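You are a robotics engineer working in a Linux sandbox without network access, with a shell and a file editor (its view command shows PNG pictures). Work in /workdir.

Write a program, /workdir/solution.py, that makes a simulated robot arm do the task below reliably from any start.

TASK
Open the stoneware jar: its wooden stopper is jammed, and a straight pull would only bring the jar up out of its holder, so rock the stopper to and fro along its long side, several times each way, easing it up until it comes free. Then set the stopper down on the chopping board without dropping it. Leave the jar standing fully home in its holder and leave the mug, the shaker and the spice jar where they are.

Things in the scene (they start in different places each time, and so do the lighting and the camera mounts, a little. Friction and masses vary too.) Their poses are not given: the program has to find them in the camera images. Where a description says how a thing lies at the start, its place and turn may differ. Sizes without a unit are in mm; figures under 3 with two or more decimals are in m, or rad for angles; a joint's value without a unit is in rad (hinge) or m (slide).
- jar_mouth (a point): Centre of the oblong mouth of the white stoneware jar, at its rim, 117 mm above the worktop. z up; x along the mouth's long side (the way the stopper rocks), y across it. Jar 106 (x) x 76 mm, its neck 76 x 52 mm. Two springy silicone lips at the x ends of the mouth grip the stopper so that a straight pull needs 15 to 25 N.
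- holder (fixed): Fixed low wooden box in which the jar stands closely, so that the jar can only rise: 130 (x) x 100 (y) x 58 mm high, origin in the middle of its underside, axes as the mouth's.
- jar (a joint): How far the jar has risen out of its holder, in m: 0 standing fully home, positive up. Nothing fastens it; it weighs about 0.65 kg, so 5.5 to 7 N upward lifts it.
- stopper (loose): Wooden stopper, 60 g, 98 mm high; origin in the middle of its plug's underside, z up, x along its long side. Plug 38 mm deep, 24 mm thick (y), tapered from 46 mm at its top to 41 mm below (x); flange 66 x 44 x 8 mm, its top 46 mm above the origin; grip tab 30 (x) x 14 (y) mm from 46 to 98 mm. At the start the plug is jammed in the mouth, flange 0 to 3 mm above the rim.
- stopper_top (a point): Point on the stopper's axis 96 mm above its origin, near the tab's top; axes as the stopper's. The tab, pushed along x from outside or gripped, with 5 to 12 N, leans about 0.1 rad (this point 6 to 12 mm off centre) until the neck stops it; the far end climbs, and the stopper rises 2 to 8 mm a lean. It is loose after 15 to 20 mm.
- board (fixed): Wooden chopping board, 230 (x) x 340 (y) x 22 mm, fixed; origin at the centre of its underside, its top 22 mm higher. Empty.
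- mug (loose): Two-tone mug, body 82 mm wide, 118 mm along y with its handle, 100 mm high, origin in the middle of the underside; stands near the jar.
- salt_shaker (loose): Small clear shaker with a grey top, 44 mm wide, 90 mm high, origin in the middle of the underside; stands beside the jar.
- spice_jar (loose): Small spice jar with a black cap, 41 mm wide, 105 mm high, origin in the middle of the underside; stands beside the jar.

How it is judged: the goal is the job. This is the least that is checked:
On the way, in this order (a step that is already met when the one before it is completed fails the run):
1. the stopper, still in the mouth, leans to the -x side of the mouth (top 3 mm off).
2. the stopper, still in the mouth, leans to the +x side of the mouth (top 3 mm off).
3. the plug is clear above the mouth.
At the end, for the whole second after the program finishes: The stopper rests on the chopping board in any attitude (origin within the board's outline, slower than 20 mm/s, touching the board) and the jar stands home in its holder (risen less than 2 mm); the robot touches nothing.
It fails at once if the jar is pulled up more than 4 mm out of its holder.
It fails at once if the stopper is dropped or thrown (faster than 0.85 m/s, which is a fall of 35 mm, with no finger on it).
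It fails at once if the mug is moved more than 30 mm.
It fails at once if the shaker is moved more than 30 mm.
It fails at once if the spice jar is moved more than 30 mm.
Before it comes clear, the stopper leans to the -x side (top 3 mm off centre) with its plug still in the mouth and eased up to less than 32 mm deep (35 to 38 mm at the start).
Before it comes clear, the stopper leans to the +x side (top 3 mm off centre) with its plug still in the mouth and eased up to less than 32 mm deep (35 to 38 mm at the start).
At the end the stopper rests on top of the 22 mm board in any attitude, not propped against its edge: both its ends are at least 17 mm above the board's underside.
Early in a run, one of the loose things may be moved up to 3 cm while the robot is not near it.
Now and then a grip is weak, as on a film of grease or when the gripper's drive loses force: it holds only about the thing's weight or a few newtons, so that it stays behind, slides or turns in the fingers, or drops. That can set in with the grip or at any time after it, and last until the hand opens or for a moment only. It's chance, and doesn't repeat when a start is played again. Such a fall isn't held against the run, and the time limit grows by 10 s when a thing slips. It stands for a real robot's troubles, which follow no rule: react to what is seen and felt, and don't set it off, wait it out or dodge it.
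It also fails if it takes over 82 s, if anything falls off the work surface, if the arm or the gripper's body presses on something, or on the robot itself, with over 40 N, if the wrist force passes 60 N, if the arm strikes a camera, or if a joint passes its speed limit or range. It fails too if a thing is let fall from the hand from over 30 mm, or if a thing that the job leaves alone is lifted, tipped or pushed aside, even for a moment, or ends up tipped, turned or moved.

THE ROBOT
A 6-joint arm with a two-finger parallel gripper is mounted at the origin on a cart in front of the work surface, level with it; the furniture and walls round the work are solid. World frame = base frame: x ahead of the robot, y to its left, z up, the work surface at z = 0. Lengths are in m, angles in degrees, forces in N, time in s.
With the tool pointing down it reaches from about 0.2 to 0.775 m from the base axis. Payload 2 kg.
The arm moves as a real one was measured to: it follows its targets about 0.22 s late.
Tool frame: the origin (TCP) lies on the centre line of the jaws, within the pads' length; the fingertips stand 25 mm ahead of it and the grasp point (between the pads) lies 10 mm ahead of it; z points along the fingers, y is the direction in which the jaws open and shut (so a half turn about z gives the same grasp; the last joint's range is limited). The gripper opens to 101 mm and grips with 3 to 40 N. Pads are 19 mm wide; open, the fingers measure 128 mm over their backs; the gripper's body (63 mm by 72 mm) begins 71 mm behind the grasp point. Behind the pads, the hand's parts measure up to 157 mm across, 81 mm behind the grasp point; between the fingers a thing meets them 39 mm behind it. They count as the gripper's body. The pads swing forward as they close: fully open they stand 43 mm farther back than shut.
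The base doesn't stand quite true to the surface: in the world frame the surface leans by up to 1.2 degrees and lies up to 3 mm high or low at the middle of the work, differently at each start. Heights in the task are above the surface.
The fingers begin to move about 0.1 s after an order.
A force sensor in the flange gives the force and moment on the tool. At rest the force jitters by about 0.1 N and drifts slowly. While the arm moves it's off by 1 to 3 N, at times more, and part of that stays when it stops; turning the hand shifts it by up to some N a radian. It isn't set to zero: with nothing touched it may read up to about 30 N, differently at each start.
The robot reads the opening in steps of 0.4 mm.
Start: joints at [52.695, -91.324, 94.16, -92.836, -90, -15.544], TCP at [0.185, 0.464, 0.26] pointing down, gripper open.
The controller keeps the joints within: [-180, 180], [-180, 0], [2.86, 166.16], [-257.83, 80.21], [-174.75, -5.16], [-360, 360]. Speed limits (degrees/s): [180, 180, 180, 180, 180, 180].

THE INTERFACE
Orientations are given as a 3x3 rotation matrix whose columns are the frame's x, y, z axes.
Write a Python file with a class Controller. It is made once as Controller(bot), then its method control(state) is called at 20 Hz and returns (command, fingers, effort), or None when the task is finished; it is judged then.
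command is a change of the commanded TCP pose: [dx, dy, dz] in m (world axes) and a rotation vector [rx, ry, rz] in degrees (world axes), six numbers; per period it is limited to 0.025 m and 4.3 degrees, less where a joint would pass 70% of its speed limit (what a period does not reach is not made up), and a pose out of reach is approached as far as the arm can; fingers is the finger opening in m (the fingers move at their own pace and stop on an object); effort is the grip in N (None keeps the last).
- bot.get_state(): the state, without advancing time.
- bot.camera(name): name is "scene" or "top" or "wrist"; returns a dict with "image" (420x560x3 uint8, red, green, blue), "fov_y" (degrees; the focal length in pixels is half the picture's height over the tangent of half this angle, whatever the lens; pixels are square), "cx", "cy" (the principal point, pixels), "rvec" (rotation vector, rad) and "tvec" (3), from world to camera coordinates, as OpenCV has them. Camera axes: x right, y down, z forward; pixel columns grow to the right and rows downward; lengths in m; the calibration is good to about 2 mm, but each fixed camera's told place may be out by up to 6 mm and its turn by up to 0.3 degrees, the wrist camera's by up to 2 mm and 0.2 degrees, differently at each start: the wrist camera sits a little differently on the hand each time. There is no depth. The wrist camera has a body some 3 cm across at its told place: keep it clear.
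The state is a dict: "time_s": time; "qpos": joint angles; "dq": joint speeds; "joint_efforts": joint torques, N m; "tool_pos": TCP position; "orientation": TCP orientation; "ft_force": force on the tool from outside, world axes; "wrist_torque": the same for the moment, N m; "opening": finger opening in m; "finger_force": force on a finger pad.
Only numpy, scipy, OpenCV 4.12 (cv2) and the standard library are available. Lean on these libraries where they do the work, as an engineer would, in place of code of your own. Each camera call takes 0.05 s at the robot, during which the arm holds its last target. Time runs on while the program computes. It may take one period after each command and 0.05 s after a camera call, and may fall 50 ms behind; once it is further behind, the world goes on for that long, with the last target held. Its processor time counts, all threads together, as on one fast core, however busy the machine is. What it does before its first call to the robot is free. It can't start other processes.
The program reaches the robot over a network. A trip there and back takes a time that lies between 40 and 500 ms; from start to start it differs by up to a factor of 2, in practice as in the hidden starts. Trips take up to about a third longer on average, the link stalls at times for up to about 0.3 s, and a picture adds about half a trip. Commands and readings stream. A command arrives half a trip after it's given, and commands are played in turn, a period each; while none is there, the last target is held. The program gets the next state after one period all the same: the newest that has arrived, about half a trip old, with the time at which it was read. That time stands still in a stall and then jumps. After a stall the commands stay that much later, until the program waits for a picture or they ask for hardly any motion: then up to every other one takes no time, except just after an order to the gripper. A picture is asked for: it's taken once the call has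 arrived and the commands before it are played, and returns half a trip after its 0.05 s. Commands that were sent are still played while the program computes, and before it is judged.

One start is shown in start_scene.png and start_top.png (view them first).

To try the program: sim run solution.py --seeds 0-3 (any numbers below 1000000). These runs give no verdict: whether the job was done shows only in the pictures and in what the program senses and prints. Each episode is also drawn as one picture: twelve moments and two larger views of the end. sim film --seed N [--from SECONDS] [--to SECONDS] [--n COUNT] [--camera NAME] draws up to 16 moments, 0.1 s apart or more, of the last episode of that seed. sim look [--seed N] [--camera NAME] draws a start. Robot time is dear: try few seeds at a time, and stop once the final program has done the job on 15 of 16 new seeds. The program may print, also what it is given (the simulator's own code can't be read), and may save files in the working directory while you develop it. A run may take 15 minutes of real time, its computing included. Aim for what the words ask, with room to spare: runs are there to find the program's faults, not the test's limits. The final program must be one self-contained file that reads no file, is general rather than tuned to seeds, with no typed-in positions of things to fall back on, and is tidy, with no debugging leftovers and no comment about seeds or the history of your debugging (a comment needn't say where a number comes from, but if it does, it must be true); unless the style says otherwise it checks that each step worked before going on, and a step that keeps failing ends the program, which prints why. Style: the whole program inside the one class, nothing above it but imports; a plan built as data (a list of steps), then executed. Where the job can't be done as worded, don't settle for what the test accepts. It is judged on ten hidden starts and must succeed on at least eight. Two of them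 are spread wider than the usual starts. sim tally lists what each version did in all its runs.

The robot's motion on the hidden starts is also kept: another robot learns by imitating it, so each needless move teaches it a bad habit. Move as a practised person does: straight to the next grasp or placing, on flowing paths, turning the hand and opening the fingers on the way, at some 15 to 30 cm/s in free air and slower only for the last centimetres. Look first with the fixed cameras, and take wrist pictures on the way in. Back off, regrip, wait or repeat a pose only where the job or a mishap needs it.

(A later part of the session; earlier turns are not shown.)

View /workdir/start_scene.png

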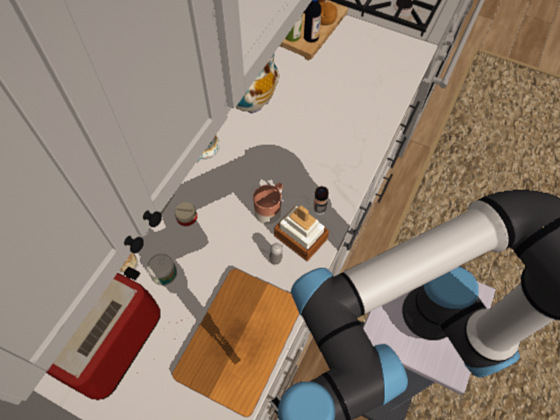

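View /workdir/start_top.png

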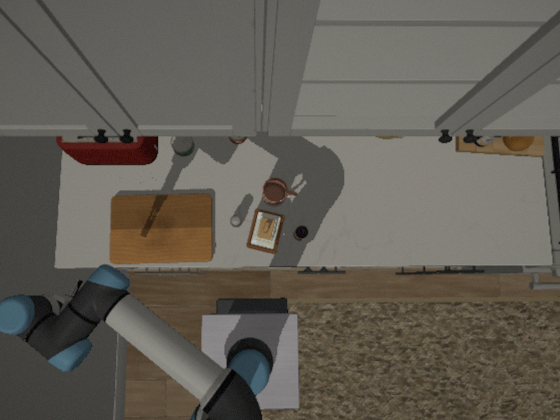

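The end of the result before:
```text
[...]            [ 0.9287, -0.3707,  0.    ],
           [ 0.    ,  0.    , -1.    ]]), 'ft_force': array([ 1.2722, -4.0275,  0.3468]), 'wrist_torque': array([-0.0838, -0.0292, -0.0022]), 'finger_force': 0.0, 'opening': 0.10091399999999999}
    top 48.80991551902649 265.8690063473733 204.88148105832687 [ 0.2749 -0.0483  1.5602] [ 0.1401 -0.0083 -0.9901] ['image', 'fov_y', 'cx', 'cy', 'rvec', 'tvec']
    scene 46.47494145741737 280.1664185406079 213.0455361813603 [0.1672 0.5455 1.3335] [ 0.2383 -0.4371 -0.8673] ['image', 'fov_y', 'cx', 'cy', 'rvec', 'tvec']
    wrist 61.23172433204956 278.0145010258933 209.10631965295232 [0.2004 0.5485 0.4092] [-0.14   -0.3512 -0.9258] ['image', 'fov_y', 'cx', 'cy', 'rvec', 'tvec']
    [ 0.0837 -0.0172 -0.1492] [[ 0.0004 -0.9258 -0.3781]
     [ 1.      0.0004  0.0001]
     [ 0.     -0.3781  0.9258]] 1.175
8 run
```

```bash
cd /workdir; cat > ortho.py <<'E'
import pickle,glob,cv2,numpy as np
def proj(c,P):
    f=210/np.tan(np.radians(c['fov_y'])/2);R=cv2.Rodrigues(np.array(c['rvec']))[0]
    Q=P@R.T+c['tvec'];return Q[...,:2]/Q[...,2:]*f+[c['cx'],c['cy']]
if __name__=='__main__':
  rows=[]
  for f in sorted(glob.glob('data/start*'))[:8]:
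    d=pickle.load(open(f,'rb'))
    X,Y=np.meshgrid(np.arange(.68,.25,-.0016),np.arange(.65,-.45,-.0016),indexing='ij')
    r=[]
    for n in('top','scene'):
        uv=proj(d[n],np.dstack([X,Y,X*0+.058])).astype('f4')
        r.append(cv2.remap(d[n]['image'][...,::-1],uv,None,cv2.INTER_CUBIC))
    rows.append(np.hstack(r))
  cv2.imwrite('m.png',np.vstack(rows[:5]))
E
python3 ortho.py
```

View /workdir/m.png

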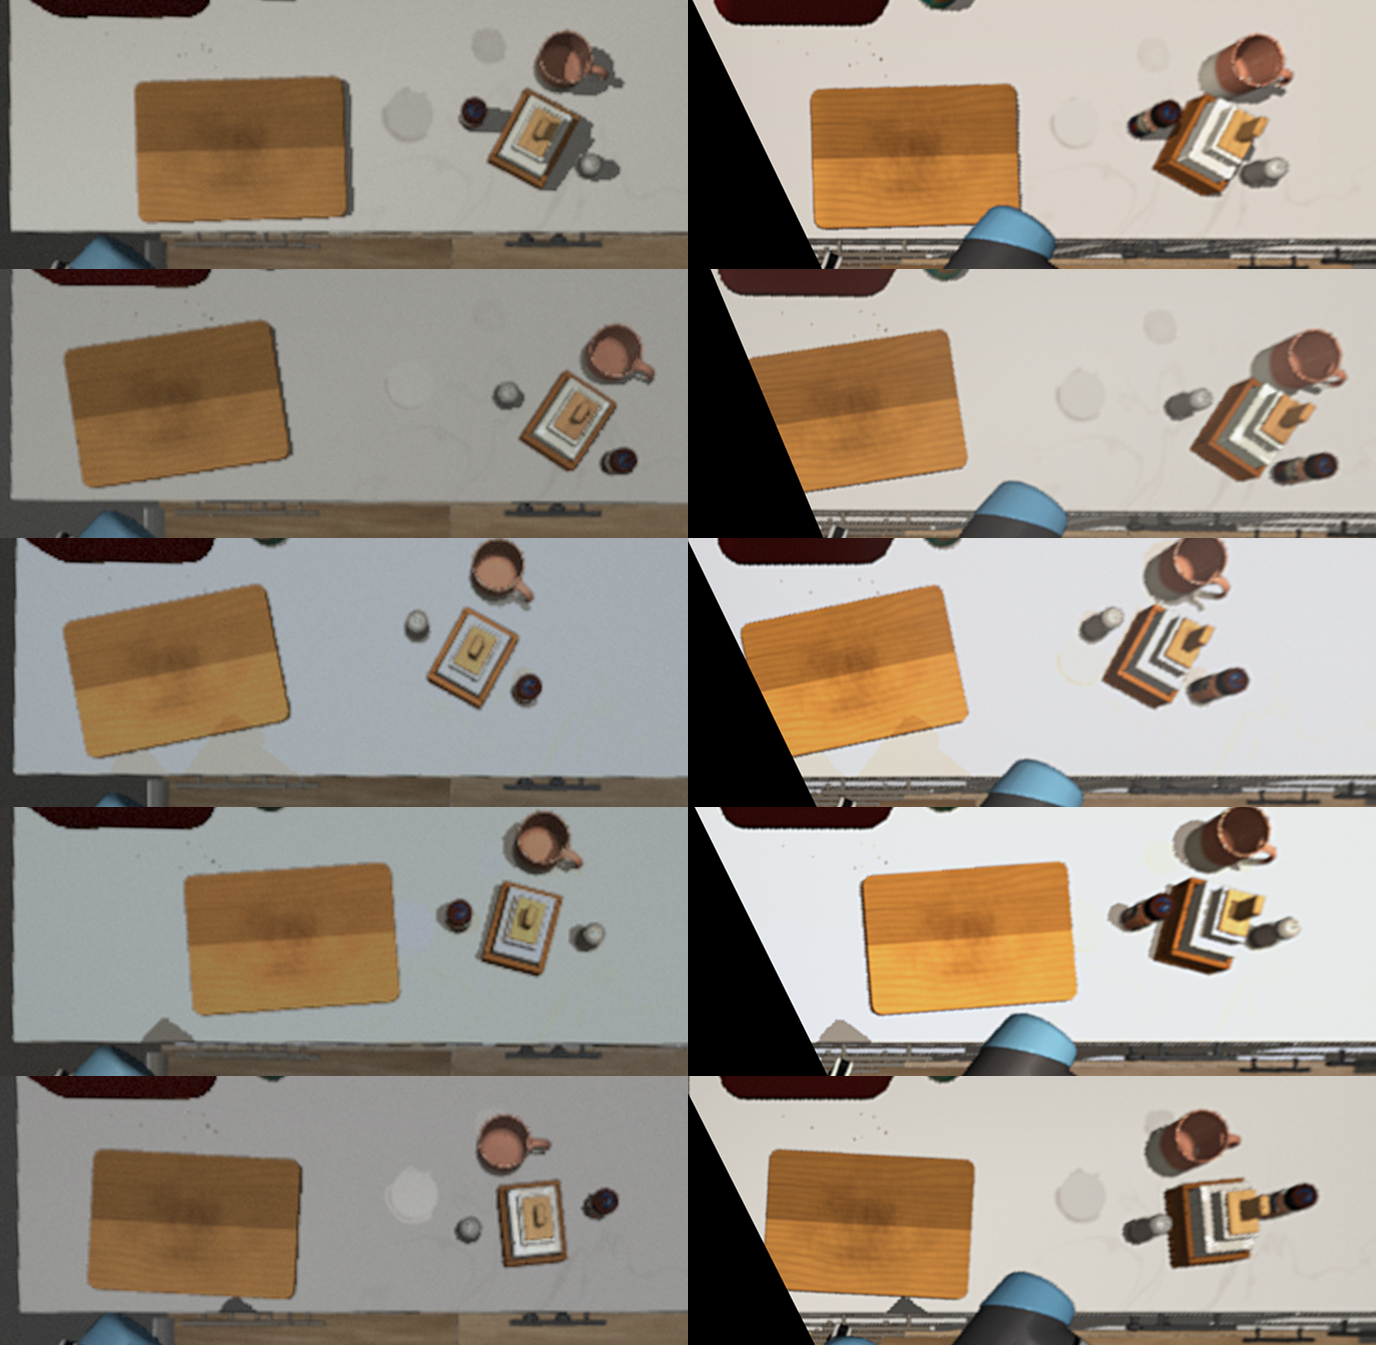

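```bash
cd /workdir; cat > t1.py <<'E'
from ortho import *
d=pickle.load(open('data/start_294910.pkl','rb'))
o=[]
for n in('top','scene'):
    im=cv2.resize(d[n]['image'][...,::-1],None,fx=1.6,fy=1.6)
    for x,z,col in((.585,.47,(0,0,255)),(.6,.42,(0,255,0)),(.57,.52,(255,0,0))):
        for y in np.arange(-.6,.7,.1):
            p=proj(d[n],np.array([x,y,z]))*1.6;cv2.circle(im,tuple(p.astype(int)),2,col,-1)
    o.append(im)
cv2.imwrite('m.png',np.hstack(o))
E
python3 t1.py
```

View /workdir/m.png

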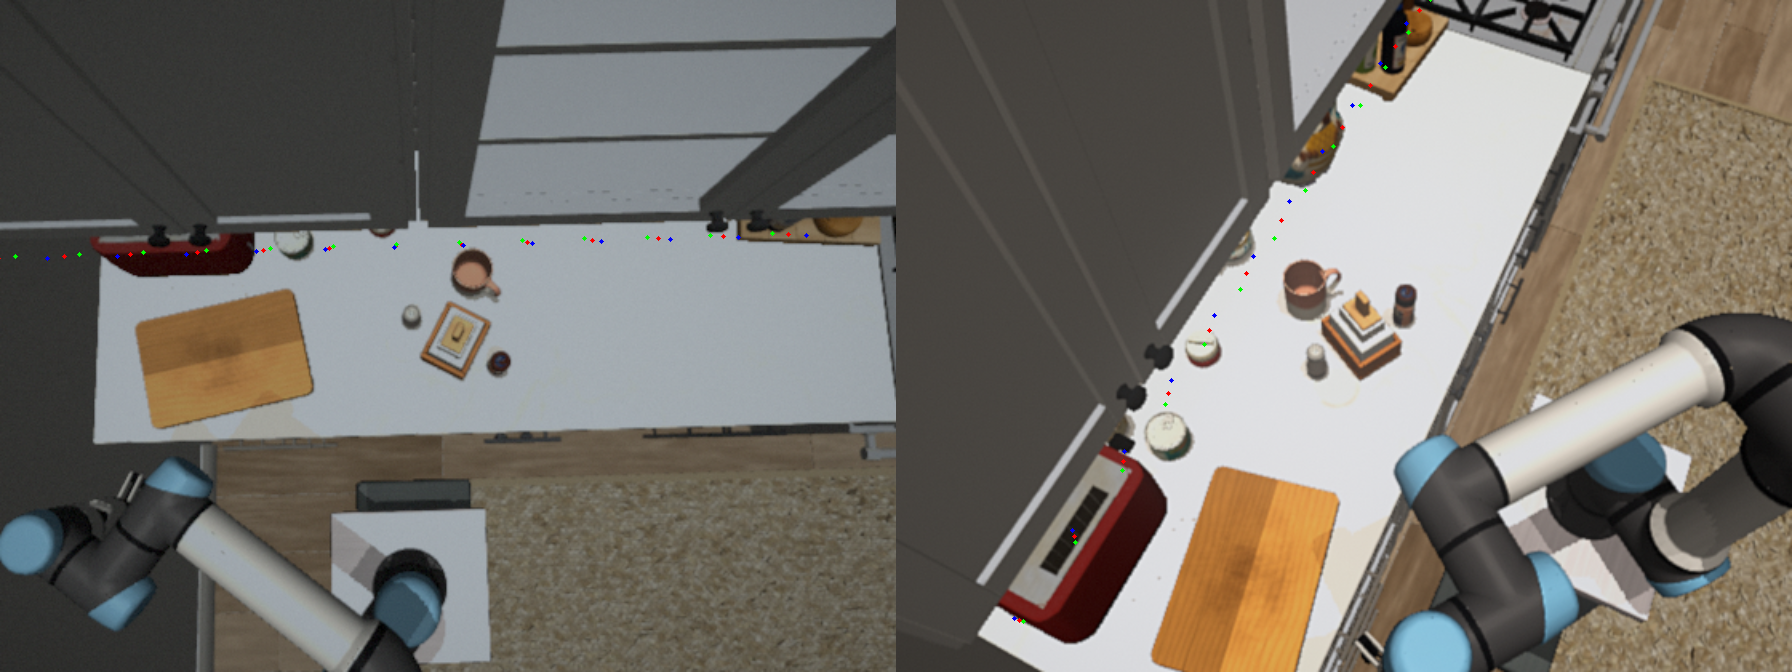

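```bash
cd /workdir; cat > t1.py <<'E'
from ortho import *
import time
d=pickle.load(open('data/start_294910.pkl','rb'))
def P(c):
    f=210/np.tan(np.radians(c['fov_y'])/2);R=cv2.Rodrigues(np.array(c['rvec']))[0]
    return np.array([[f,0,c['cx']],[0,f,c['cy']],[0,0,1]])@np.c_[R,c['tvec']]
for a,b in (((158,240),(237,398)),((200,238),(265,357)),((418,226),(381,183))):
    X=cv2.triangulatePoints(P(d['top']),P(d['scene']),np.array(a)/1.6,np.array(b)/1.6);print((X[:3]/X[3]).T)
rows=[]
for f in sorted(glob.glob('data/start*')):
    d=pickle.load(open(f,'rb'))
    im=d['top']['image'][130:280,60:420].astype('f4')
    r,g,b=im.transpose(2,0,1)
    w=(g-b)/(r+10);w2=(r-b)/(r+10);h=(g-b)/(np.abs(r-b)+3)
    rows.append(np.hstack([im[...,::-1]]+[np.dstack([np.clip(x,0,255)]*3) for x in (w*600,w2*300,h*300*(w2>.25))]))
cv2.imwrite('m.png',np.vstack(rows))
E
python3 t1.py
```

View /workdir/m.png

```text
[[0.5934672  0.34076753 0.52460823]]
[[0.59404446 0.28043036 0.52419317]]
[[ 0.60726355 -0.03446916  0.50248177]]
[ WARN:0@0.080] global loadsave.cpp:1063 imwrite_ Unsupported depth image for selected encoder is fallbacked to CV_8U.
```

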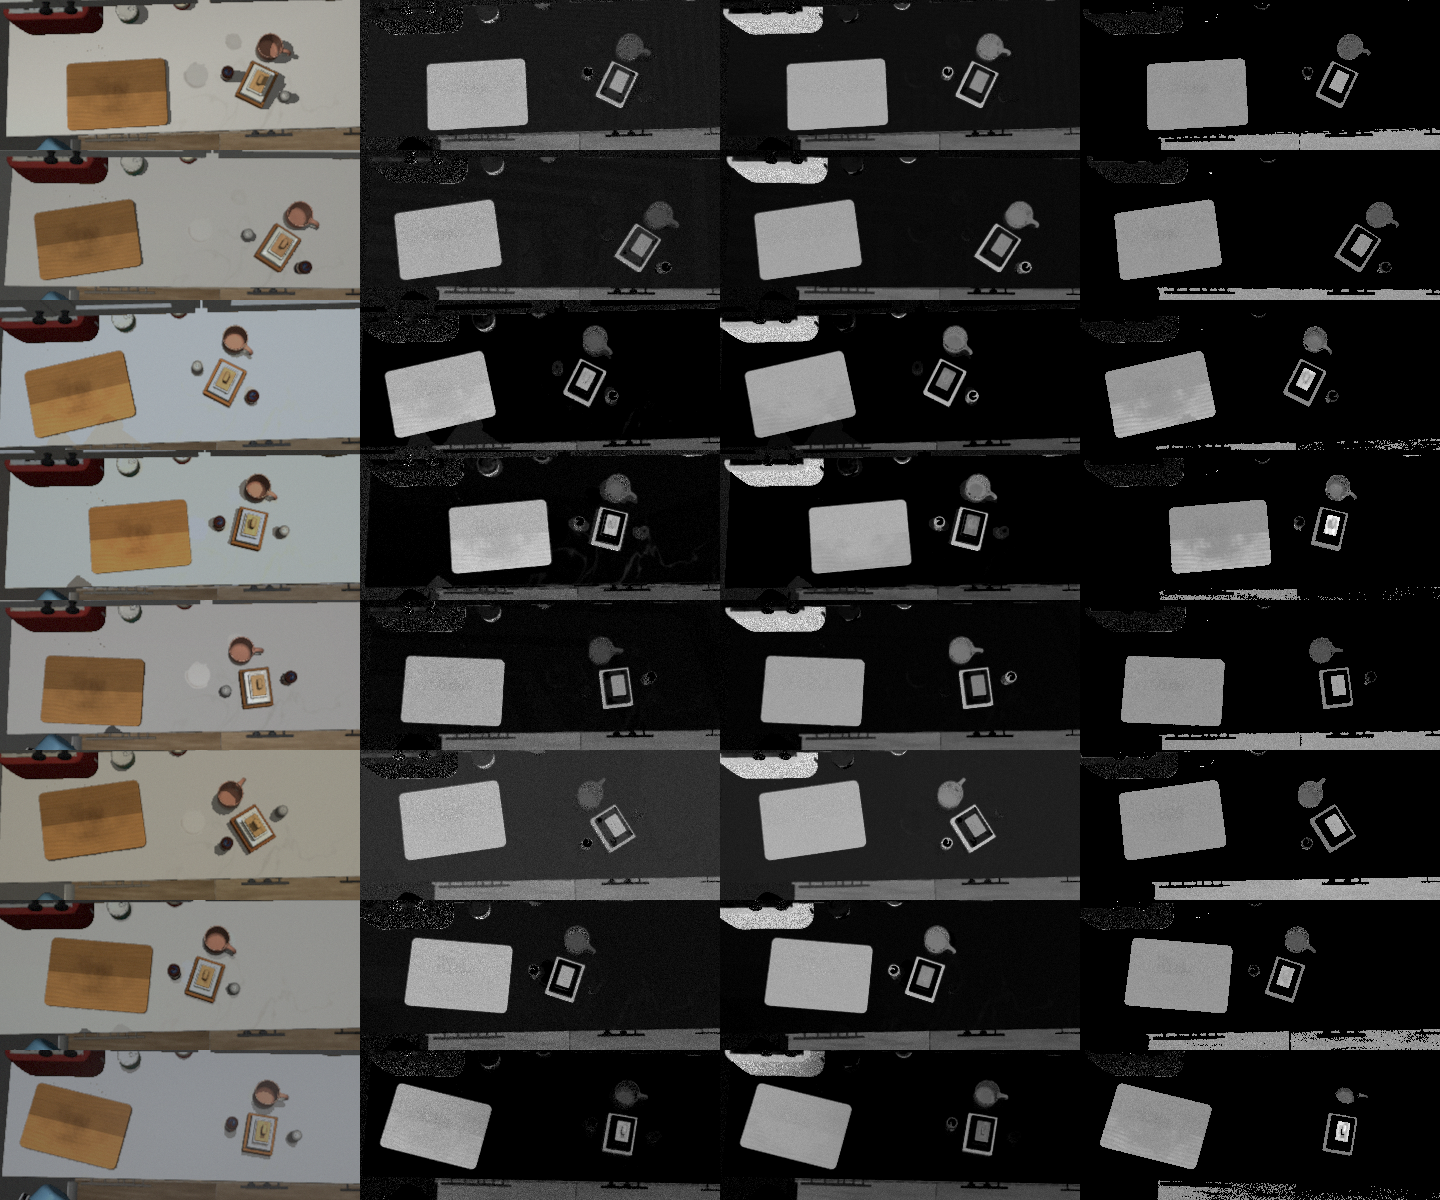

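```bash
cd /workdir; cat > exp.py <<'E'
import numpy as np, pickle, cv2
from scipy.spatial.transform import Rotation as Rot
class Controller:
    def __init__(s,bot):
        s.bot=bot; s.g=None; s.log=[]; s.f=.101; s.e=40
    def proj(s,c,P):
        f=210/np.tan(np.radians(c['fov_y'])/2);R=cv2.Rodrigues(np.array(c['rvec']))[0]
        Q=P@R.T+c['tvec'];return Q[...,:2]/Q[...,2:]*f+[c['cx'],c['cy']]
    def coarse(s,c):
        st=.003
        X,Y=np.meshgrid(np.arange(.28,.68,st),np.arange(-.55,.65,st),indexing='ij')
        o=lambda im,z:cv2.remap(im,s.proj(c,np.dstack([X,Y,X*0+z])).astype('f4'),None,cv2.INTER_LINEAR)
        im=c['image'].astype('f4');w=np.median(o(im,0).reshape(-1,3),0);im*=w.mean()/w
        wood=np.clip((im[...,1]-im[...,2])/(im[...,0]+10)/.2,0,1)
        A,B=o(wood,.058),o(wood,.126)
        k=np.arange(-34,35)*st;U,V=np.meshgrid(k,k,indexing='ij');best=(-9,)
        for a in np.radians(np.arange(-90,90,4)):
            u=abs(U*np.cos(a)+V*np.sin(a));v=abs(V*np.cos(a)-U*np.sin(a))
            d=np.maximum(u-.065,v-.05);e=np.maximum(u-.033,v-.022);n=lambda m:(m/m.sum()).astype('f4')
            S=cv2.filter2D(A,-1,n((d<0)&(d>-.011))-n((d>0)&(d<.01)|(d<-.012)&(d>-.022)))+cv2.filter2D(B,-1,n(e<0)-n((e>0)&(e<.012)))
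            i=np.unravel_index(S.argmax(),S.shape)
            best=max(best,(S[i],X[i],Y[i],a))
        return best
    def control(s,st):
        s.st=st
        if s.g is None:
            s.p=np.array(st['tool_pos']);s.R=Rot.from_matrix(st['orientation']);s.g=s.run()
        try:p,R=next(s.g)
        except StopIteration:return None
        c=np.r_[p-s.p,(R*s.R.inv()).as_rotvec(degrees=True)];s.p,s.R=p,R
        return c,s.f,s.e
    def go(s,p,R,T):
        p0,R0=s.p,s.R;rv=(R*R0.inv()).as_rotvec()
        for t in np.linspace(0,1,int(T*20)+1)[1:]:
            u=t*t*(3-2*t);yield p0+(p-p0)*u,Rot.from_rotvec(rv*u)*R0
    def run(s):
        c=s.bot.camera('top');sc,x,y,a=s.coarse(c);print(sc,x,y,a)
        R=Rot.from_euler('xz',[np.pi,a]);s.f=.045
        yield from s.go(np.array([x,y,.245]),R,3)
        w=s.bot.camera('wrist')
        yield from s.go(s.p,R,.6)
        w2=s.bot.camera('wrist')
        k=int(abs(c['tvec'][0])*1e7)
        pickle.dump(dict(top=c,w=w,w2=w2,co=(x,y,a),st=s.st),open(f'/workdir/data/hover_{k}.pkl','wb'))
E
sim run exp.py --seeds 0-4; python3 -c "
from ortho import *
I=[pickle.load(open(f,'rb'))['w']['image'][...,::-1] for f in sorted(glob.glob('data/hover*'))]
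I.append(pickle.load(open(sorted(glob.glob('data/hover*'))[-1],'rb'))['w2']['image'][...,::-1])
cv2.imwrite('m.png',np.vstack([np.hstack(I[0:3]),np.hstack(I[3:6])]))"
```

View /workdir/m.png

```text
seed 0: ran (6.0 s, 0.18 s of it while the program computed)
  peaks (forces smoothed over 0.04 s; joint_speed as a share of its limit): {'wrist_N': 0.51, 'joint_speed': 0.37}
  printed:
    1.2516625 0.43900000000000017 -0.2589999999999998 -0.5934119456780721
seed 1: ran (6.11 s, 0.16 s of it while the program computed)
  peaks (forces smoothed over 0.04 s; joint_speed as a share of its limit): {'wrist_N': 0.48, 'joint_speed': 0.32}
  printed:
    1.3255959 0.4660000000000002 -0.19299999999999973 0.5235987755982988
seed 2: ran (6.24 s, 0.28 s of it while the program computed)
  peaks (forces smoothed over 0.04 s; joint_speed as a share of its limit): {'wrist_N': 0.48, 'joint_speed': 0.33}
  printed:
    1.4068722 0.4600000000000002 -0.20499999999999974 -0.4537856055185257
seed 3: ran (6.48 s, 0.2 s of it while the program computed)
  peaks (forces smoothed over 0.04 s; joint_speed as a share of its limit): {'wrist_N': 0.47, 'joint_speed': 0.34}
  printed:
    1.396898 0.4450000000000002 -0.20199999999999974 0.10471975511965978
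seed 4: ran (6.22 s, 0.27 s of it while the program computed)
  peaks (forces smoothed over 0.04 s; joint_speed as a share of its limit): {'wrist_N': 0.43, 'joint_speed': 0.27}
  printed:
    1.5181377 0.4900000000000002 -0.10599999999999965 -0.5235987755982988
seed 0 drawn, picture: /workdir/pics/film_13_0.png
seed 1 drawn, picture: /workdir/pics/film_13_1.png
seed 2 drawn, picture: /workdir/pics/film_13_2.png
seed 3 drawn, picture: /workdir/pics/film_13_3.png
seed 4 drawn, picture: /workdir/pics/film_13_4.png
5 run
```

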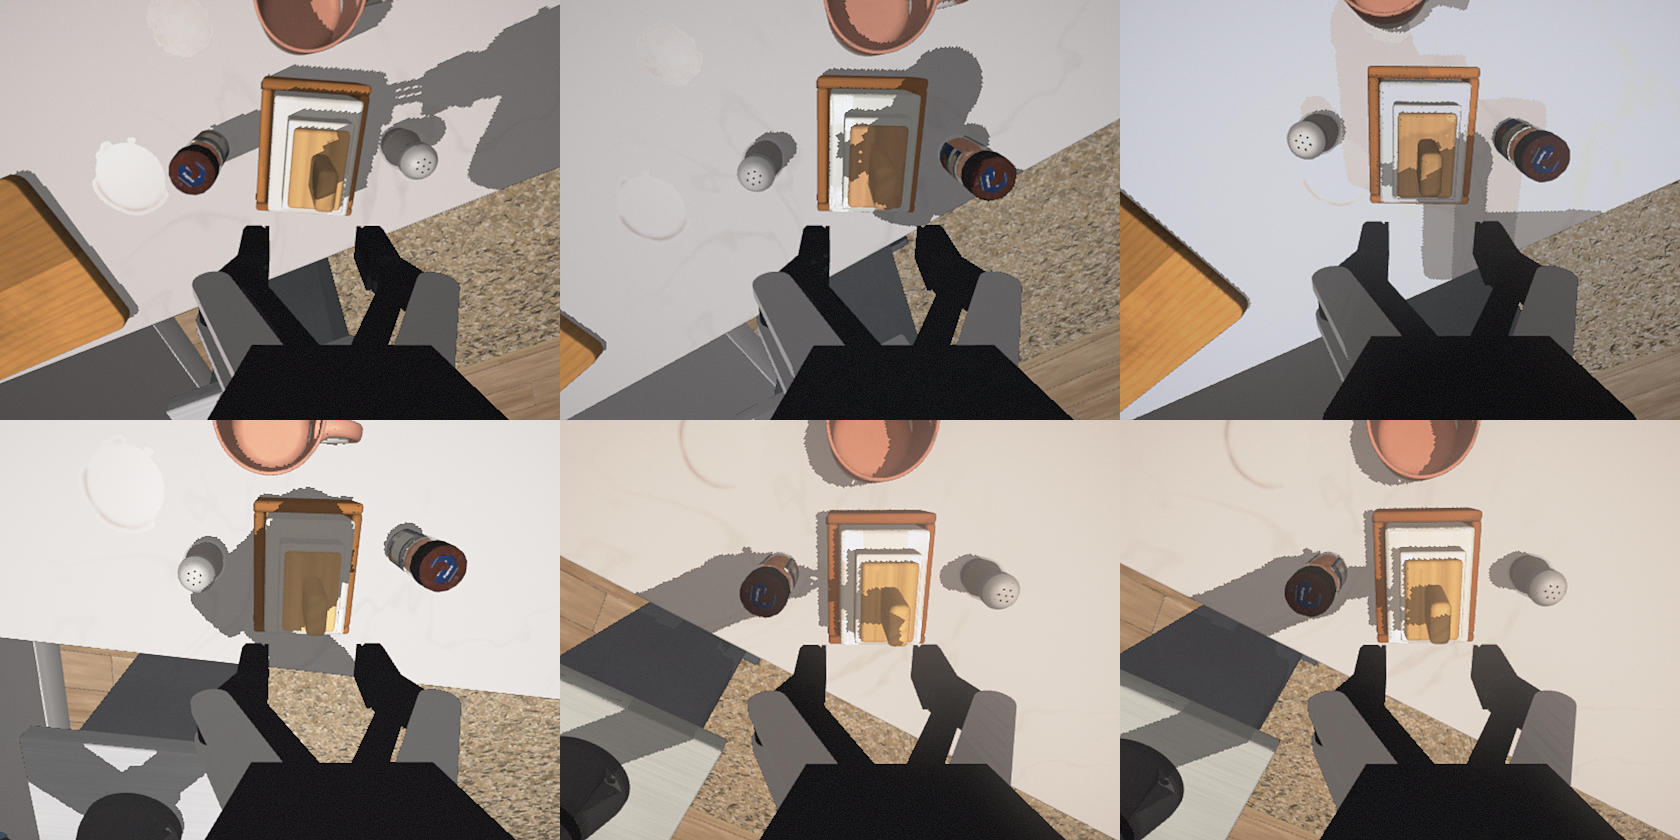

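```bash
cd /workdir; cat > vis.py <<'E'
import itertools
import cv2
import numpy as np
from scipy.ndimage import map_coordinates
from scipy.optimize import least_squares
from scipy.spatial.transform import Rotation
class V:
    HOLDER = (0.130, 0.100, 0.0, 0.057)
    NECK = (0.076, 0.052, 0.090, 0.117)
    PLUG = (0.043, 0.024, 0.0, 0.038)
    FLANGE = (0.066, 0.044, 0.039, 0.045)
    TAB = (0.029, 0.014, 0.046, 0.096)
    @staticmethod
    def project(cam, points):
        focal = cam["image"].shape[0] / 2 / np.tan(np.radians(cam["fov_y"]) / 2)
        seen = points @ Rotation.from_rotvec(np.ravel(cam["rvec"])).as_matrix().T + np.ravel(cam["tvec"])
        return seen[..., :2] / seen[..., 2:] * focal + [cam["cx"], cam["cy"]]
    @staticmethod
    def corners(box):
        length, width, low, high = box
        return np.array(list(itertools.product((-length / 2, length / 2), (-width / 2, width / 2), (low, high))))
    @staticmethod
    def wood(cam):
        image = cam["image"].astype(np.float32)
        sample = image[::6, ::6].reshape(-1, 3)
        pale = sample[sample.min(axis=1) >= np.percentile(sample.min(axis=1), 80)]
        white = np.median(pale, axis=0)
        red, green, blue = cv2.split(image * (white.mean() / white))
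        return np.clip((green - blue) / (red + 10) / 0.22, 0, 1)
    def outline(self, cam, parts, place):
        pixels = [self.project(cam, place(p)).astype(np.float32) for p in parts]
        hulls = [cv2.convexHull(p, returnPoints=False).ravel() for p in pixels]
        points, normals = [], []
        for k, (part, uv, hull) in enumerate(zip(parts, pixels, hulls)):
            for a, b in zip(hull, np.roll(hull, -1)):
                edge = uv[b] - uv[a]
                n = np.linalg.norm(edge)
                for t in np.arange(4, n - 4, 3) / n:
                    at = uv[a] + t * edge
                    if all(cv2.pointPolygonTest(pixels[j][hulls[j]], tuple(map(float,at)), True) < -1 for j in range(len(parts)) if j != k):
                        points.append(part[a] + t * (part[b] - part[a])); normals.append([edge[1] / n, -edge[0] / n])
        return np.array(points), np.array(normals)
    def fit(self, cam, wood, bodies, pose, zs=.004, reaches=(12,6,3)):
        def place(q, pts): return Rotation.from_euler("z", q[3]).apply(pts) + q[:3]
        z0=pose[2]
        for reach in reaches:
            o=[self.outline(cam, b, lambda p: place(pose, p)) for b in bodies]
            pts, nrm = (np.vstack(x) for x in zip(*o))
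            uv = self.project(cam, place(pose, pts))
            steps = np.arange(-reach, reach + .01, .25)
            line = uv[:, None] + steps[:, None] * nrm[:, None]
            prof = map_coordinates(wood, [line[..., 1], line[..., 0]], order=1) > .5
            cross = prof[:, :-1] & ~prof[:, 1:]
            off = (steps[:-1]+.125)[np.argmin(np.where(cross, abs(steps[:-1]), np.inf), axis=1)]
            ok = cross.any(axis=1)
            tgt = (uv + off[:, None] * nrm)[ok]
            def res(q): return np.r_[((self.project(cam, place(q, pts[ok])) - tgt) * nrm[ok]).sum(1), (q[2]-z0)/zs]
            r = least_squares(res, pose, loss="cauchy", f_scale=reach / 4, x_scale=[.001,.001,.003,.02], max_nfev=12)
            pose = r.x
        s=self; s.dbg=(self.project(cam,place(pose,pts)),tgt)
        return pose, np.sum(abs(r.fun[:-1]) < 1.5) / len(pts)
if __name__=='__main__':
  from ortho import *
  import time
  np.set_printoptions(precision=4,suppress=True)
  v=V();I=[]
  for f in sorted(glob.glob('data/hover*')):
    d=pickle.load(open(f,'rb'));x,y,a=d['co'];print(np.array(d['co']))
    H=[v.corners(v.HOLDER)];S=[v.corners(b)+[0,0,.0805] for b in(v.FLANGE,v.TAB)]
    for n in('w','w2'):
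      c=d[n];w=v.wood(c)
      for nm,b in(('H',[H]),('S',[S]),('HS',[H,S])):
        t=time.time();print(' ',n,nm,*v.fit(c,w,b,np.array([x,y,0,a])),round(time.time()-t,3))
    col=[]
    for im in (c['image'][...,::-1],np.dstack([w*255]*3).astype('u1')):
      im=cv2.resize(im,None,fx=2.5,fy=2.5)
      for p in v.dbg[0]:cv2.circle(im,tuple(((p+.5)*2.5).astype(int)),1,(255,0,0),-1)
      col.append(im[130:600,590:950])
    I.append(np.vstack(col))
  cv2.imwrite('m.png',np.hstack(I))
E
python3 vis.py
```

View /workdir/m.png

```text
[ 0.46   -0.205  -0.4538]
  w H [ 0.4536 -0.2073 -0.0074 -0.4944] 0.8181818181818182 0.032
  w S [ 0.4522 -0.208  -0.0092 -0.4931] 1.0 0.015
  w HS [ 0.4533 -0.2076 -0.0072 -0.4934] 0.8818181818181818 0.02
  w2 H [ 0.4534 -0.2068 -0.0076 -0.4925] 0.8661971830985915 0.016
  w2 S [ 0.4522 -0.2073 -0.0089 -0.4924] 0.9868421052631579 0.015
  w2 HS [ 0.4531 -0.207  -0.0073 -0.4916] 0.8853211009174312 0.019
[ 0.439  -0.259  -0.5934]
  w H [ 0.4344 -0.2608 -0.004  -0.5805] 0.8344827586206897 0.015
  w S [ 0.4335 -0.2613 -0.0038 -0.5804] 1.0 0.014
  w HS [ 0.4341 -0.2609 -0.0031 -0.5801] 0.8844444444444445 0.021
  w2 H [ 0.4343 -0.2605 -0.0041 -0.5825] 0.8881118881118881 0.015
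  w2 S [ 0.4334 -0.2608 -0.004  -0.5808] 0.987012987012987 0.014
  w2 HS [ 0.434  -0.2606 -0.0034 -0.5814] 0.9140271493212669 0.019
[ 0.49   -0.106  -0.5236]
  w H [ 0.4974 -0.108  -0.0017 -0.5039] 0.9060402684563759 0.015
  w S [ 0.4976 -0.1076 -0.0016 -0.5016] 1.0 0.015
  w HS [ 0.4975 -0.1078 -0.0017 -0.5036] 0.9288888888888889 0.02
  w2 H [ 0.4971 -0.1078 -0.0026 -0.5045] 0.8275862068965517 0.016
  w2 S [ 0.4975 -0.1073 -0.002  -0.5039] 0.9875 0.014
  w2 HS [ 0.4972 -0.1076 -0.0025 -0.5044] 0.8844444444444445 0.019
[ 0.445  -0.202   0.1047]
  w H [ 0.4467 -0.1982 -0.0079  0.0945] 0.8888888888888888 0.015
  w S [ 0.4435 -0.1987 -0.0073  0.0929] 1.0 0.015
  w HS [ 0.4464 -0.1982 -0.0066  0.0945] 0.7713004484304933 0.023
  w2 H [ 0.4465 -0.1981 -0.0078  0.0949] 0.8794326241134752 0.013
  w2 S [ 0.4435 -0.1985 -0.0069  0.0939] 1.0 0.013
  w2 HS [ 0.4464 -0.1981 -0.0069  0.0948] 0.7927927927927928 0.022
[ 0.466  -0.193   0.5236]
  w H [ 0.4645 -0.206  -0.0048  0.5374] 0.8169014084507042 0.018
  w S [ 0.4549 -0.1899 -0.0219  0.5685] 0.2112676056338028 0.018
  w HS [ 0.4677 -0.2046 -0.0055  0.5383] 0.7788018433179723 0.024
  w2 H [ 0.4649 -0.2057 -0.0056  0.5378] 0.8309859154929577 0.017
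  w2 S [ 0.4566 -0.1904 -0.0189  0.5184] 0.20270270270270271 0.017
  w2 HS [ 0.4675 -0.2043 -0.0053  0.539 ] 0.8073394495412844 0.024
```

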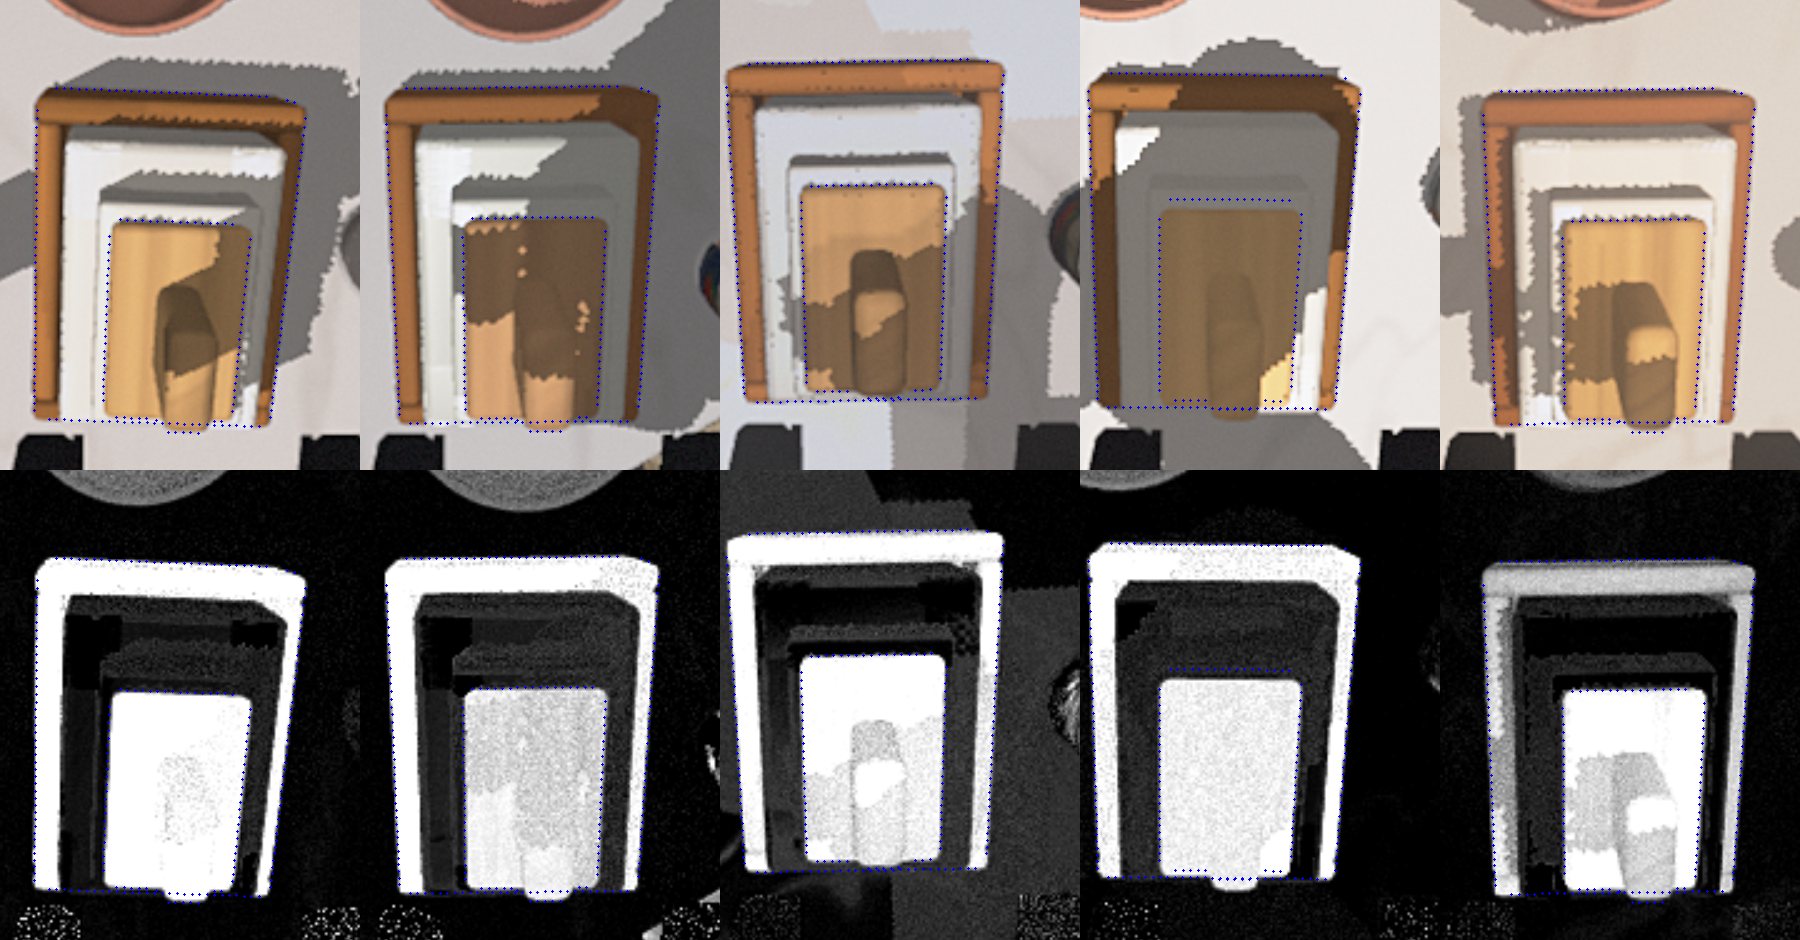

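```bash
cd /workdir; python3 - <<'E'
v=open('vis.py').read().split("if __name__")[0].replace("0.130, 0.100, 0.0, 0.057","0.129, 0.099, 0.001, 0.056").replace("0.066, 0.044, 0.039","0.0655, 0.0435, 0.039")
e=open('exp.py').read().split("        yield from s.go(s.p,R,.6)")[0]
e+='''        v=V();H=[v.corners(v.HOLDER)];S=[v.corners(b)+[0,0,.0805] for b in(v.FLANGE,v.TAB)];wd=v.wood(w)
        h,q=v.fit(w,wd,[H],np.array([x,y,0,a]),reaches=(20,8,3));t,q2=v.fit(w,wd,[S],h,zs=.0005);print(h,q,t,q2)
        R=Rot.from_euler('xz',[np.pi,h[3]]);J=Rot.from_euler('z',h[3]);s.f=.032
        g=t[:3]+[0,0,.168]
        yield from s.go(g,R,1)
        yield from s.go(g,R,.6)
        F0=s.st['ft_force'].copy();T0=s.st['wrist_torque'].copy()
        piv=t[:3]+[0,0,.112]
        def lg(th,up):
            st=s.st;Ra=Rot.from_matrix(st['orientation'])*R.inv()
            s.log.append(np.r_[st['time_s'],th,up*1e3,J.inv().apply(Ra.as_rotvec())[1],J.inv().apply(st['tool_pos']-g)*1e3,J.inv().apply(st['ft_force']-F0),J.inv().apply(st['wrist_torque']-T0),st['opening']*1e3,st['finger_force']])
        s.f=0
        for i in range(24):
            lg(0,0);yield g,R
        N=24
        for i in range(N*12):
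            th=.09*np.sin(np.pi*i/N);up=.0015*i/N
            Q=Rot.from_rotvec(J.apply([0,th,0]));lg(th,up)
            if np.abs(s.log[-1][7:10]).max()>35:break
            yield piv+Q.apply(g-piv+[0,0,up]),Q*R
        np.save('/workdir/data/rock.npy',s.log)
'''
open('exp2.py','w').write(v+e)
E
sim run exp2.py --seeds 0; python3 -c "
import numpy as np
np.set_printoptions(precision=2,suppress=True,linewidth=200,threshold=99999)
print(np.load('data/rock.npy')[::3])"
```

```text
seed 0: ran (22.67 s, 0.41 s of it while the program computed)
  peaks (forces smoothed over 0.04 s; joint_speed as a share of its limit): {'wrist_N': 7.01, 'joint_speed': 0.37}
  printed:
    1.2516625 0.43900000000000017 -0.2589999999999998 -0.5934119456780721
    [ 4.35032989e-01 -2.60858903e-01  2.56750121e-04 -5.81677948e-01] 0.8206896551724138 [ 0.43424891 -0.26137617 -0.00148453 -0.58134415] 1.0
seed 0 drawn, picture: /workdir/pics/film_14_0.png
1 run
[[ 5.54  0.    0.    0.   -0.    0.03  0.26  0.    0.    0.    0.    0.    0.   31.94  0.  ]
 [ 5.68  0.    0.   -0.   -0.01  0.02  0.07 -0.12  0.22  0.58 -0.01  0.    0.   31.94  0.  ]
 [ 5.83  0.    0.   -0.   -0.01  0.04  0.03 -0.32  0.2   0.03 -0.01 -0.01  0.01 30.86  0.  ]
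 [ 5.99  0.    0.   -0.    0.09  0.25  0.13 -1.16  3.33 -0.39  0.67  0.12 -0.01 13.07 35.45]
 [ 6.12  0.    0.   -0.    0.01  0.26  0.04 -0.84  2.32  0.71  0.59  0.04 -0.01 13.07 35.42]
 [ 6.28  0.    0.   -0.   -0.02  0.25  0.01 -1.27  2.16  0.37  0.59  0.03 -0.01 13.07 35.42]
 [ 6.42  0.    0.   -0.   -0.    0.25  0.03 -0.91  2.23  0.27  0.59  0.03 -0.   13.07 35.42]
 [ 6.58  0.    0.   -0.   -0.    0.21  0.03 -0.88  2.29  0.48  0.6   0.03 -0.01 13.07 35.42]
 [ 6.73  0.    0.   -0.   -0.01  0.22  0.01 -0.59  2.41  0.94  0.6   0.03 -0.   13.07 35.42]
 [ 6.88  0.03  0.19 -0.    0.02  0.23  0.04 -1.06  2.28  0.53  0.6   0.04 -0.01 13.07 35.42]
 [ 7.04  0.06  0.38  0.   -0.04  0.27  0.03 -1.2   2.43  0.65  0.56  0.05 -0.01 13.07 35.42]
 [ 7.19  0.08  0.56  0.01  0.65  0.27  0.   -1.27  2.79  0.76  0.63 -0.08 -0.02 13.07 35.43]
 [ 7.33  0.09  0.75  0.04  2.24  0.22  0.4  -1.46  1.81  2.06  0.69  0.09 -0.03 13.07 35.87]
 [ 7.49  0.08  0.94  0.06  3.5   0.34  0.2  -2.14  3.12  0.16  0.88  0.39 -0.04 13.43 18.97]
 [ 7.63  0.06  1.12  0.08  4.35  0.36  0.3  -2.23  3.27 -0.89  0.88  0.35 -0.05 13.43 18.78]
 [ 7.78  0.03  1.31  0.09  4.68  0.32  0.36 -1.98  3.63 -1.98  0.86  0.27 -0.05 13.43 18.76]
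 [ 7.92  0.    1.5   0.08  4.32  0.33  0.53 -0.68  3.43 -2.03  0.82 -0.13 -0.06 13.43 18.67]
 [ 8.08 -0.03  1.69  0.06  3.36  0.32  0.92  0.84  3.57 -1.26  0.86 -0.49 -0.05 13.43 18.71]
 [ 8.24 -0.06  1.88  0.03  1.78  0.32  1.31  1.04  2.07  0.21  0.84 -0.56 -0.02 13.43 18.78]
 [ 8.38 -0.08  2.06 -0.   -0.    0.32  1.54  0.67  2.14  0.45  0.85 -0.5  -0.   13.43 18.8 ]
 [ 8.54 -0.09  2.25 -0.04 -1.99  0.3   1.7   1.35  3.25  0.09  0.87 -0.43  0.02 13.43 18.59]
 [ 8.69 -0.08  2.44 -0.06 -3.56  0.33  1.85  1.05  2.21  0.38  0.84 -0.35  0.03 13.43 18.14]
 [ 8.84 -0.06  2.62 -0.08 -4.64  0.34  1.89  0.99  2.68  0.21  0.84 -0.28  0.05 13.43 17.8 ]
 [ 8.99 -0.03  2.81 -0.09 -4.96  0.34  2.08  0.76  2.13  0.37  0.78 -0.19  0.05 13.43 17.68]
 [ 9.14 -0.    3.   -0.08 -4.58  0.35  2.17 -0.5   2.55  0.15  0.82  0.2   0.06 13.43 17.65]
 [ 9.28  0.03  3.19 -0.06 -3.61  0.33  2.39 -1.6   2.43  0.95  0.83  0.54  0.04 13.43 17.86]
 [ 9.43  0.06  3.38 -0.03 -2.06  0.33  2.63 -2.58  2.06  0.44  0.8   0.61  0.03 13.43 18.31]
 [ 9.59  0.08  3.56  0.01  0.1   0.31  2.86 -1.92  2.51  0.53  0.82  0.55  0.01 13.43 18.86]
 [ 9.74  0.09  3.75  0.03  1.82  0.34  2.96 -2.48  2.09 -0.39  0.81  0.46 -0.01 13.43 18.82]
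 [ 9.88  0.08  3.94  0.06  3.22  0.33  3.07 -2.24  1.75 -0.49  0.8   0.42 -0.02 13.43 18.81]
 [10.04  0.06  4.12  0.08  4.44  0.33  3.18 -3.23  2.21 -1.    0.8   0.38 -0.03 13.43 18.79]
 [10.18  0.03  4.31  0.09  4.91  0.34  3.35 -2.13  3.05 -1.42  0.81  0.3  -0.04 13.43 18.78]
 [10.34  0.    4.5   0.08  4.64  0.31  3.44 -0.91  2.31 -1.94  0.77 -0.04 -0.05 13.43 18.69]
 [10.48 -0.03  4.69  0.06  3.88  0.31  3.8   0.32  3.27 -1.56  0.8  -0.38 -0.04 13.43 18.68]
 [10.63 -0.06  4.88  0.04  2.46  0.28  4.18  2.45  2.05 -0.28  0.81 -0.6  -0.03 13.43 18.77]
 [10.79 -0.08  5.06  0.    0.43  0.29  4.45  0.87  1.15  0.2   0.81 -0.54 -0.   13.43 18.8 ]
 [10.93 -0.09  5.25 -0.03 -1.46  0.28  4.67  1.7   2.11 -1.03  0.81 -0.45  0.02 13.43 18.7 ]
 [11.09 -0.08  5.44 -0.06 -3.37  0.31  4.8   1.44  1.85  0.04  0.79 -0.37  0.02 13.43 18.09]
 [11.23 -0.06  5.63 -0.08 -4.58  0.34  4.88  0.68  2.49 -0.09  0.77 -0.3   0.04 13.43 17.65]
 [11.38 -0.03  5.81 -0.09 -5.13  0.32  5.05  0.35  1.56 -0.09  0.74 -0.25  0.05 13.43 17.42]
 [11.53 -0.    6.   -0.08 -5.05  0.33  5.15 -0.53  1.97  0.23  0.77  0.09  0.06 13.43 17.31]
 [11.68  0.03  6.19 -0.06 -4.15  0.34  5.34 -1.1   2.23  0.75  0.78  0.47  0.04 13.43 17.36]
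 [11.84  0.06  6.38 -0.04 -2.46  0.32  5.62 -1.78  1.6   0.09  0.78  0.58  0.02 13.43 17.7 ]
 [11.99  0.08  6.56 -0.   -0.44  0.29  5.82 -1.95  2.51 -0.1   0.77  0.53  0.01 13.43 18.03]
 [12.12  0.09  6.75  0.03  1.41  0.31  5.98 -1.48  2.44  0.02  0.79  0.47 -0.01 13.43 17.95]
 [12.28  0.08  6.94  0.06  3.35  0.32  6.11 -2.96  2.38 -0.46  0.78  0.42 -0.02 13.43 17.78]
 [12.43  0.06  7.12  0.08  4.63  0.29  6.2  -2.81  2.56 -0.71  0.76  0.33 -0.04 13.43 17.65]
 [12.58  0.03  7.31  0.09  5.17  0.29  6.33 -1.74  3.09 -1.15  0.78  0.26 -0.05 13.43 17.56]
 [12.73  0.    7.5   0.08  4.96  0.29  6.51 -1.24  2.45 -1.61  0.73 -0.05 -0.06 13.43 17.31]
 [12.88 -0.03  7.69  0.06  4.09  0.31  6.83  0.15  2.43 -0.84  0.75 -0.41 -0.04 13.43 17.07]
 [13.03 -0.06  7.88  0.04  2.68  0.31  7.18  1.87  1.58 -0.48  0.76 -0.55 -0.03 13.43 16.92]
 [13.18 -0.08  8.06  0.01  0.68  0.28  7.49  0.8   2.43  0.35  0.77 -0.48  0.   13.43 16.81]
 [13.34 -0.09  8.25 -0.03 -1.66  0.27  7.69  0.48  1.91  0.73  0.74 -0.38  0.02 13.43 16.62]
 [13.49 -0.08  8.44 -0.06 -3.53  0.27  7.79 -0.3   2.04  0.49  0.75 -0.29  0.03 13.43 16.15]
 [13.63 -0.06  8.62 -0.08 -4.82  0.29  7.87  1.56  1.49  0.07  0.7  -0.3   0.02 13.43 16.16]
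 [13.79 -0.03  8.81 -0.09 -5.43  0.28  8.03  1.42  1.95  0.12  0.7  -0.26  0.04 13.43 16.19]
 [13.93 -0.    9.   -0.08 -5.3   0.31  8.18  0.24  1.8   0.44  0.71  0.06  0.05 13.43 16.21]
 [14.09  0.03  9.19 -0.06 -4.27  0.27  8.34 -2.36  1.99  0.56  0.73  0.52  0.04 13.43 16.25]
 [14.23  0.06  9.38 -0.04 -2.66  0.3   8.6  -2.79  1.74  0.77  0.72  0.59  0.03 13.43 16.48]
 [14.38  0.08  9.56 -0.01 -0.59  0.3   8.82 -1.59  1.41  0.36  0.72  0.5   0.01 13.43 16.76]
 [14.54  0.09  9.75  0.03  1.75  0.3   9.03 -2.41  1.6  -0.29  0.71  0.44 -0.   13.43 16.66]
 [14.69  0.08  9.94  0.06  3.6   0.29  9.11 -2.29  2.53 -0.93  0.73  0.36 -0.03 13.43 16.52]
 [14.84  0.06 10.12  0.08  4.94  0.3   9.21 -2.21  1.9  -0.86  0.71  0.29 -0.04 13.43 16.4 ]
 [14.99  0.03 10.31  0.09  5.46  0.3   9.34 -1.72  2.44 -1.18  0.69  0.23 -0.03 13.43 16.32]
 [15.13  0.   10.5   0.08  5.21  0.29  9.47 -1.8   1.64 -1.44  0.65 -0.07 -0.04 13.43 16.24]
 [15.29 -0.03 10.69  0.06  4.23  0.26  9.86  0.45  2.37 -1.34  0.69 -0.45 -0.04 13.43 16.2 ]
 [15.43 -0.06 10.88  0.04  2.68  0.25 10.21  1.29  1.91 -0.89  0.68 -0.53 -0.02 13.43 16.16]
 [15.58 -0.08 11.06  0.01  0.57  0.24 10.47  2.12  1.81 -0.15  0.7  -0.49 -0.01 13.43 16.15]
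 [15.73 -0.09 11.25 -0.03 -1.65  0.25 10.64  2.1   3.08  0.72  0.71 -0.42  0.01 13.43 16.15]
 [15.89 -0.08 11.44 -0.06 -3.72  0.27 10.79  0.82  2.39  0.49  0.69 -0.29  0.03 13.43 16.15]
 [16.03 -0.06 11.63 -0.08 -5.01  0.28 10.91  1.55  2.34  0.92  0.67 -0.27  0.04 13.43 16.17]
 [16.19 -0.03 11.81 -0.09 -5.66  0.26 11.07  1.37  2.39  0.13  0.63 -0.24  0.04 13.43 16.2 ]
 [16.33 -0.   12.   -0.08 -5.52  0.27 11.14 -0.59  1.61  0.59  0.64  0.1   0.04 13.43 16.21]
 [16.48  0.03 12.19 -0.07 -4.62  0.28 11.31 -1.29  2.86  0.03  0.68  0.45  0.04 13.43 16.24]
 [16.64  0.06 12.37 -0.04 -2.67  0.28 11.61 -3.    2.5   0.51  0.68  0.59  0.04 13.43 16.48]
 [16.79  0.08 12.56 -0.01 -0.54  0.27 11.87 -1.88  1.8  -0.98  0.64  0.5   0.01 13.43 16.73]
 [16.94  0.09 12.75  0.03  1.71  0.28 11.99 -1.69  1.23 -0.74  0.64  0.41 -0.01 13.43 16.63]
 [17.09  0.08 12.94  0.06  3.7   0.25 12.14 -2.02  2.29  1.07  0.68  0.36 -0.02 13.43 16.51]
 [17.23  0.06 13.12  0.08  4.99  0.26 12.19 -1.81  1.56 -0.78  0.64  0.3  -0.03 13.43 16.4 ]
 [17.39  0.03 13.31  0.09  5.72  0.26 12.32 -1.03  1.38 -1.17  0.61  0.22 -0.04 13.43 16.31]
 [17.54  0.   13.5   0.08  5.45  0.27 12.48 -0.65  1.19 -2.39  0.56 -0.09 -0.04 13.43 16.25]
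 [17.68 -0.03 13.69  0.07  4.56  0.24 12.79 -0.9   1.48 -1.78  0.61 -0.39 -0.03 13.43 16.22]
 [17.83 -0.06 13.88  0.04  2.92  0.21 13.19  0.27  2.57 -0.43  0.65 -0.5  -0.01 13.43 16.16]
 [17.99 -0.08 14.06  0.01  0.59  0.21 13.47  0.71  2.4   0.66  0.64 -0.47 -0.01 13.43 16.15]
 [18.12 -0.09 14.25 -0.02 -1.48  0.22 13.66  0.99  2.26  0.1   0.64 -0.4   0.01 13.43 16.15]
 [18.27 -0.08 14.44 -0.05 -3.58  0.24 13.76  1.39  1.65  0.26  0.61 -0.35  0.02 13.43 16.16]
 [18.44 -0.06 14.62 -0.08 -5.25  0.22 13.9   1.04  1.57  1.18  0.58 -0.28  0.03 13.43 16.18]
 [18.59 -0.03 14.81 -0.09 -5.92  0.21 14.    1.1   1.75  1.46  0.56 -0.26  0.03 13.43 16.2 ]
 [18.73 -0.   15.   -0.08 -5.79  0.28 14.15 -0.31  1.92  0.28  0.55  0.07  0.04 13.43 16.23]
 [18.88  0.03 15.19 -0.07 -4.88  0.22 14.31 -1.02  1.75 -0.05  0.57  0.42  0.03 13.43 16.25]
 [19.04  0.06 15.38 -0.04 -2.88  0.23 14.64 -1.5   1.22  0.4   0.58  0.53  0.01 13.43 16.47]
 [19.18  0.08 15.56 -0.01 -0.71  0.2  14.86 -3.28  1.19  0.54  0.57  0.53  0.02 13.43 16.7 ]
 [19.34  0.09 15.75  0.03  1.81  0.22 15.03 -2.49  1.04 -1.32  0.55  0.43 -0.   13.43 16.61]
 [19.48  0.08 15.94  0.05  3.77  0.23 15.09 -2.41  1.96 -0.4   0.59  0.35 -0.02 13.43 16.5 ]
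 [19.64  0.06 16.12  0.08  5.32  0.26 15.16 -2.68  2.89  0.11  0.6   0.3  -0.02 13.43 16.38]
 [19.78  0.03 16.31  0.09  5.96  0.26 15.34 -1.78  2.39 -0.27  0.57  0.24 -0.03 13.43 16.31]
 [19.93 -0.   16.5   0.08  5.77  0.21 15.47 -1.36  1.95 -1.56  0.54 -0.06 -0.03 13.43 16.26]
 [20.08 -0.03 16.69  0.07  4.8   0.2  15.83 -0.35  2.49 -1.7   0.58 -0.39 -0.02 13.43 16.23]
 [20.23 -0.06 16.88  0.04  3.04  0.19 16.19  0.87  0.95 -1.08  0.52 -0.52 -0.01 13.43 16.17]
 [20.38 -0.08 17.06  0.01  0.76  0.19 16.5   1.76  1.4   0.04  0.52 -0.48 -0.01 13.43 16.16]
 [20.54 -0.09 17.25 -0.03 -1.82  0.19 16.66  1.44  1.87  0.82  0.54 -0.4   0.01 13.43 16.16]
 [20.69 -0.08 17.44 -0.06 -3.96  0.21 16.79  1.69  2.12  0.39  0.52 -0.32  0.02 13.43 16.17]
 [20.83 -0.06 17.62 -0.08 -5.41  0.2  16.9   1.07  1.06  1.71  0.5  -0.28  0.02 13.43 16.19]
 [20.99 -0.03 17.81 -0.09 -6.16  0.18 17.04  0.75  1.28  0.44  0.46 -0.24  0.03 13.43 16.21]]
```

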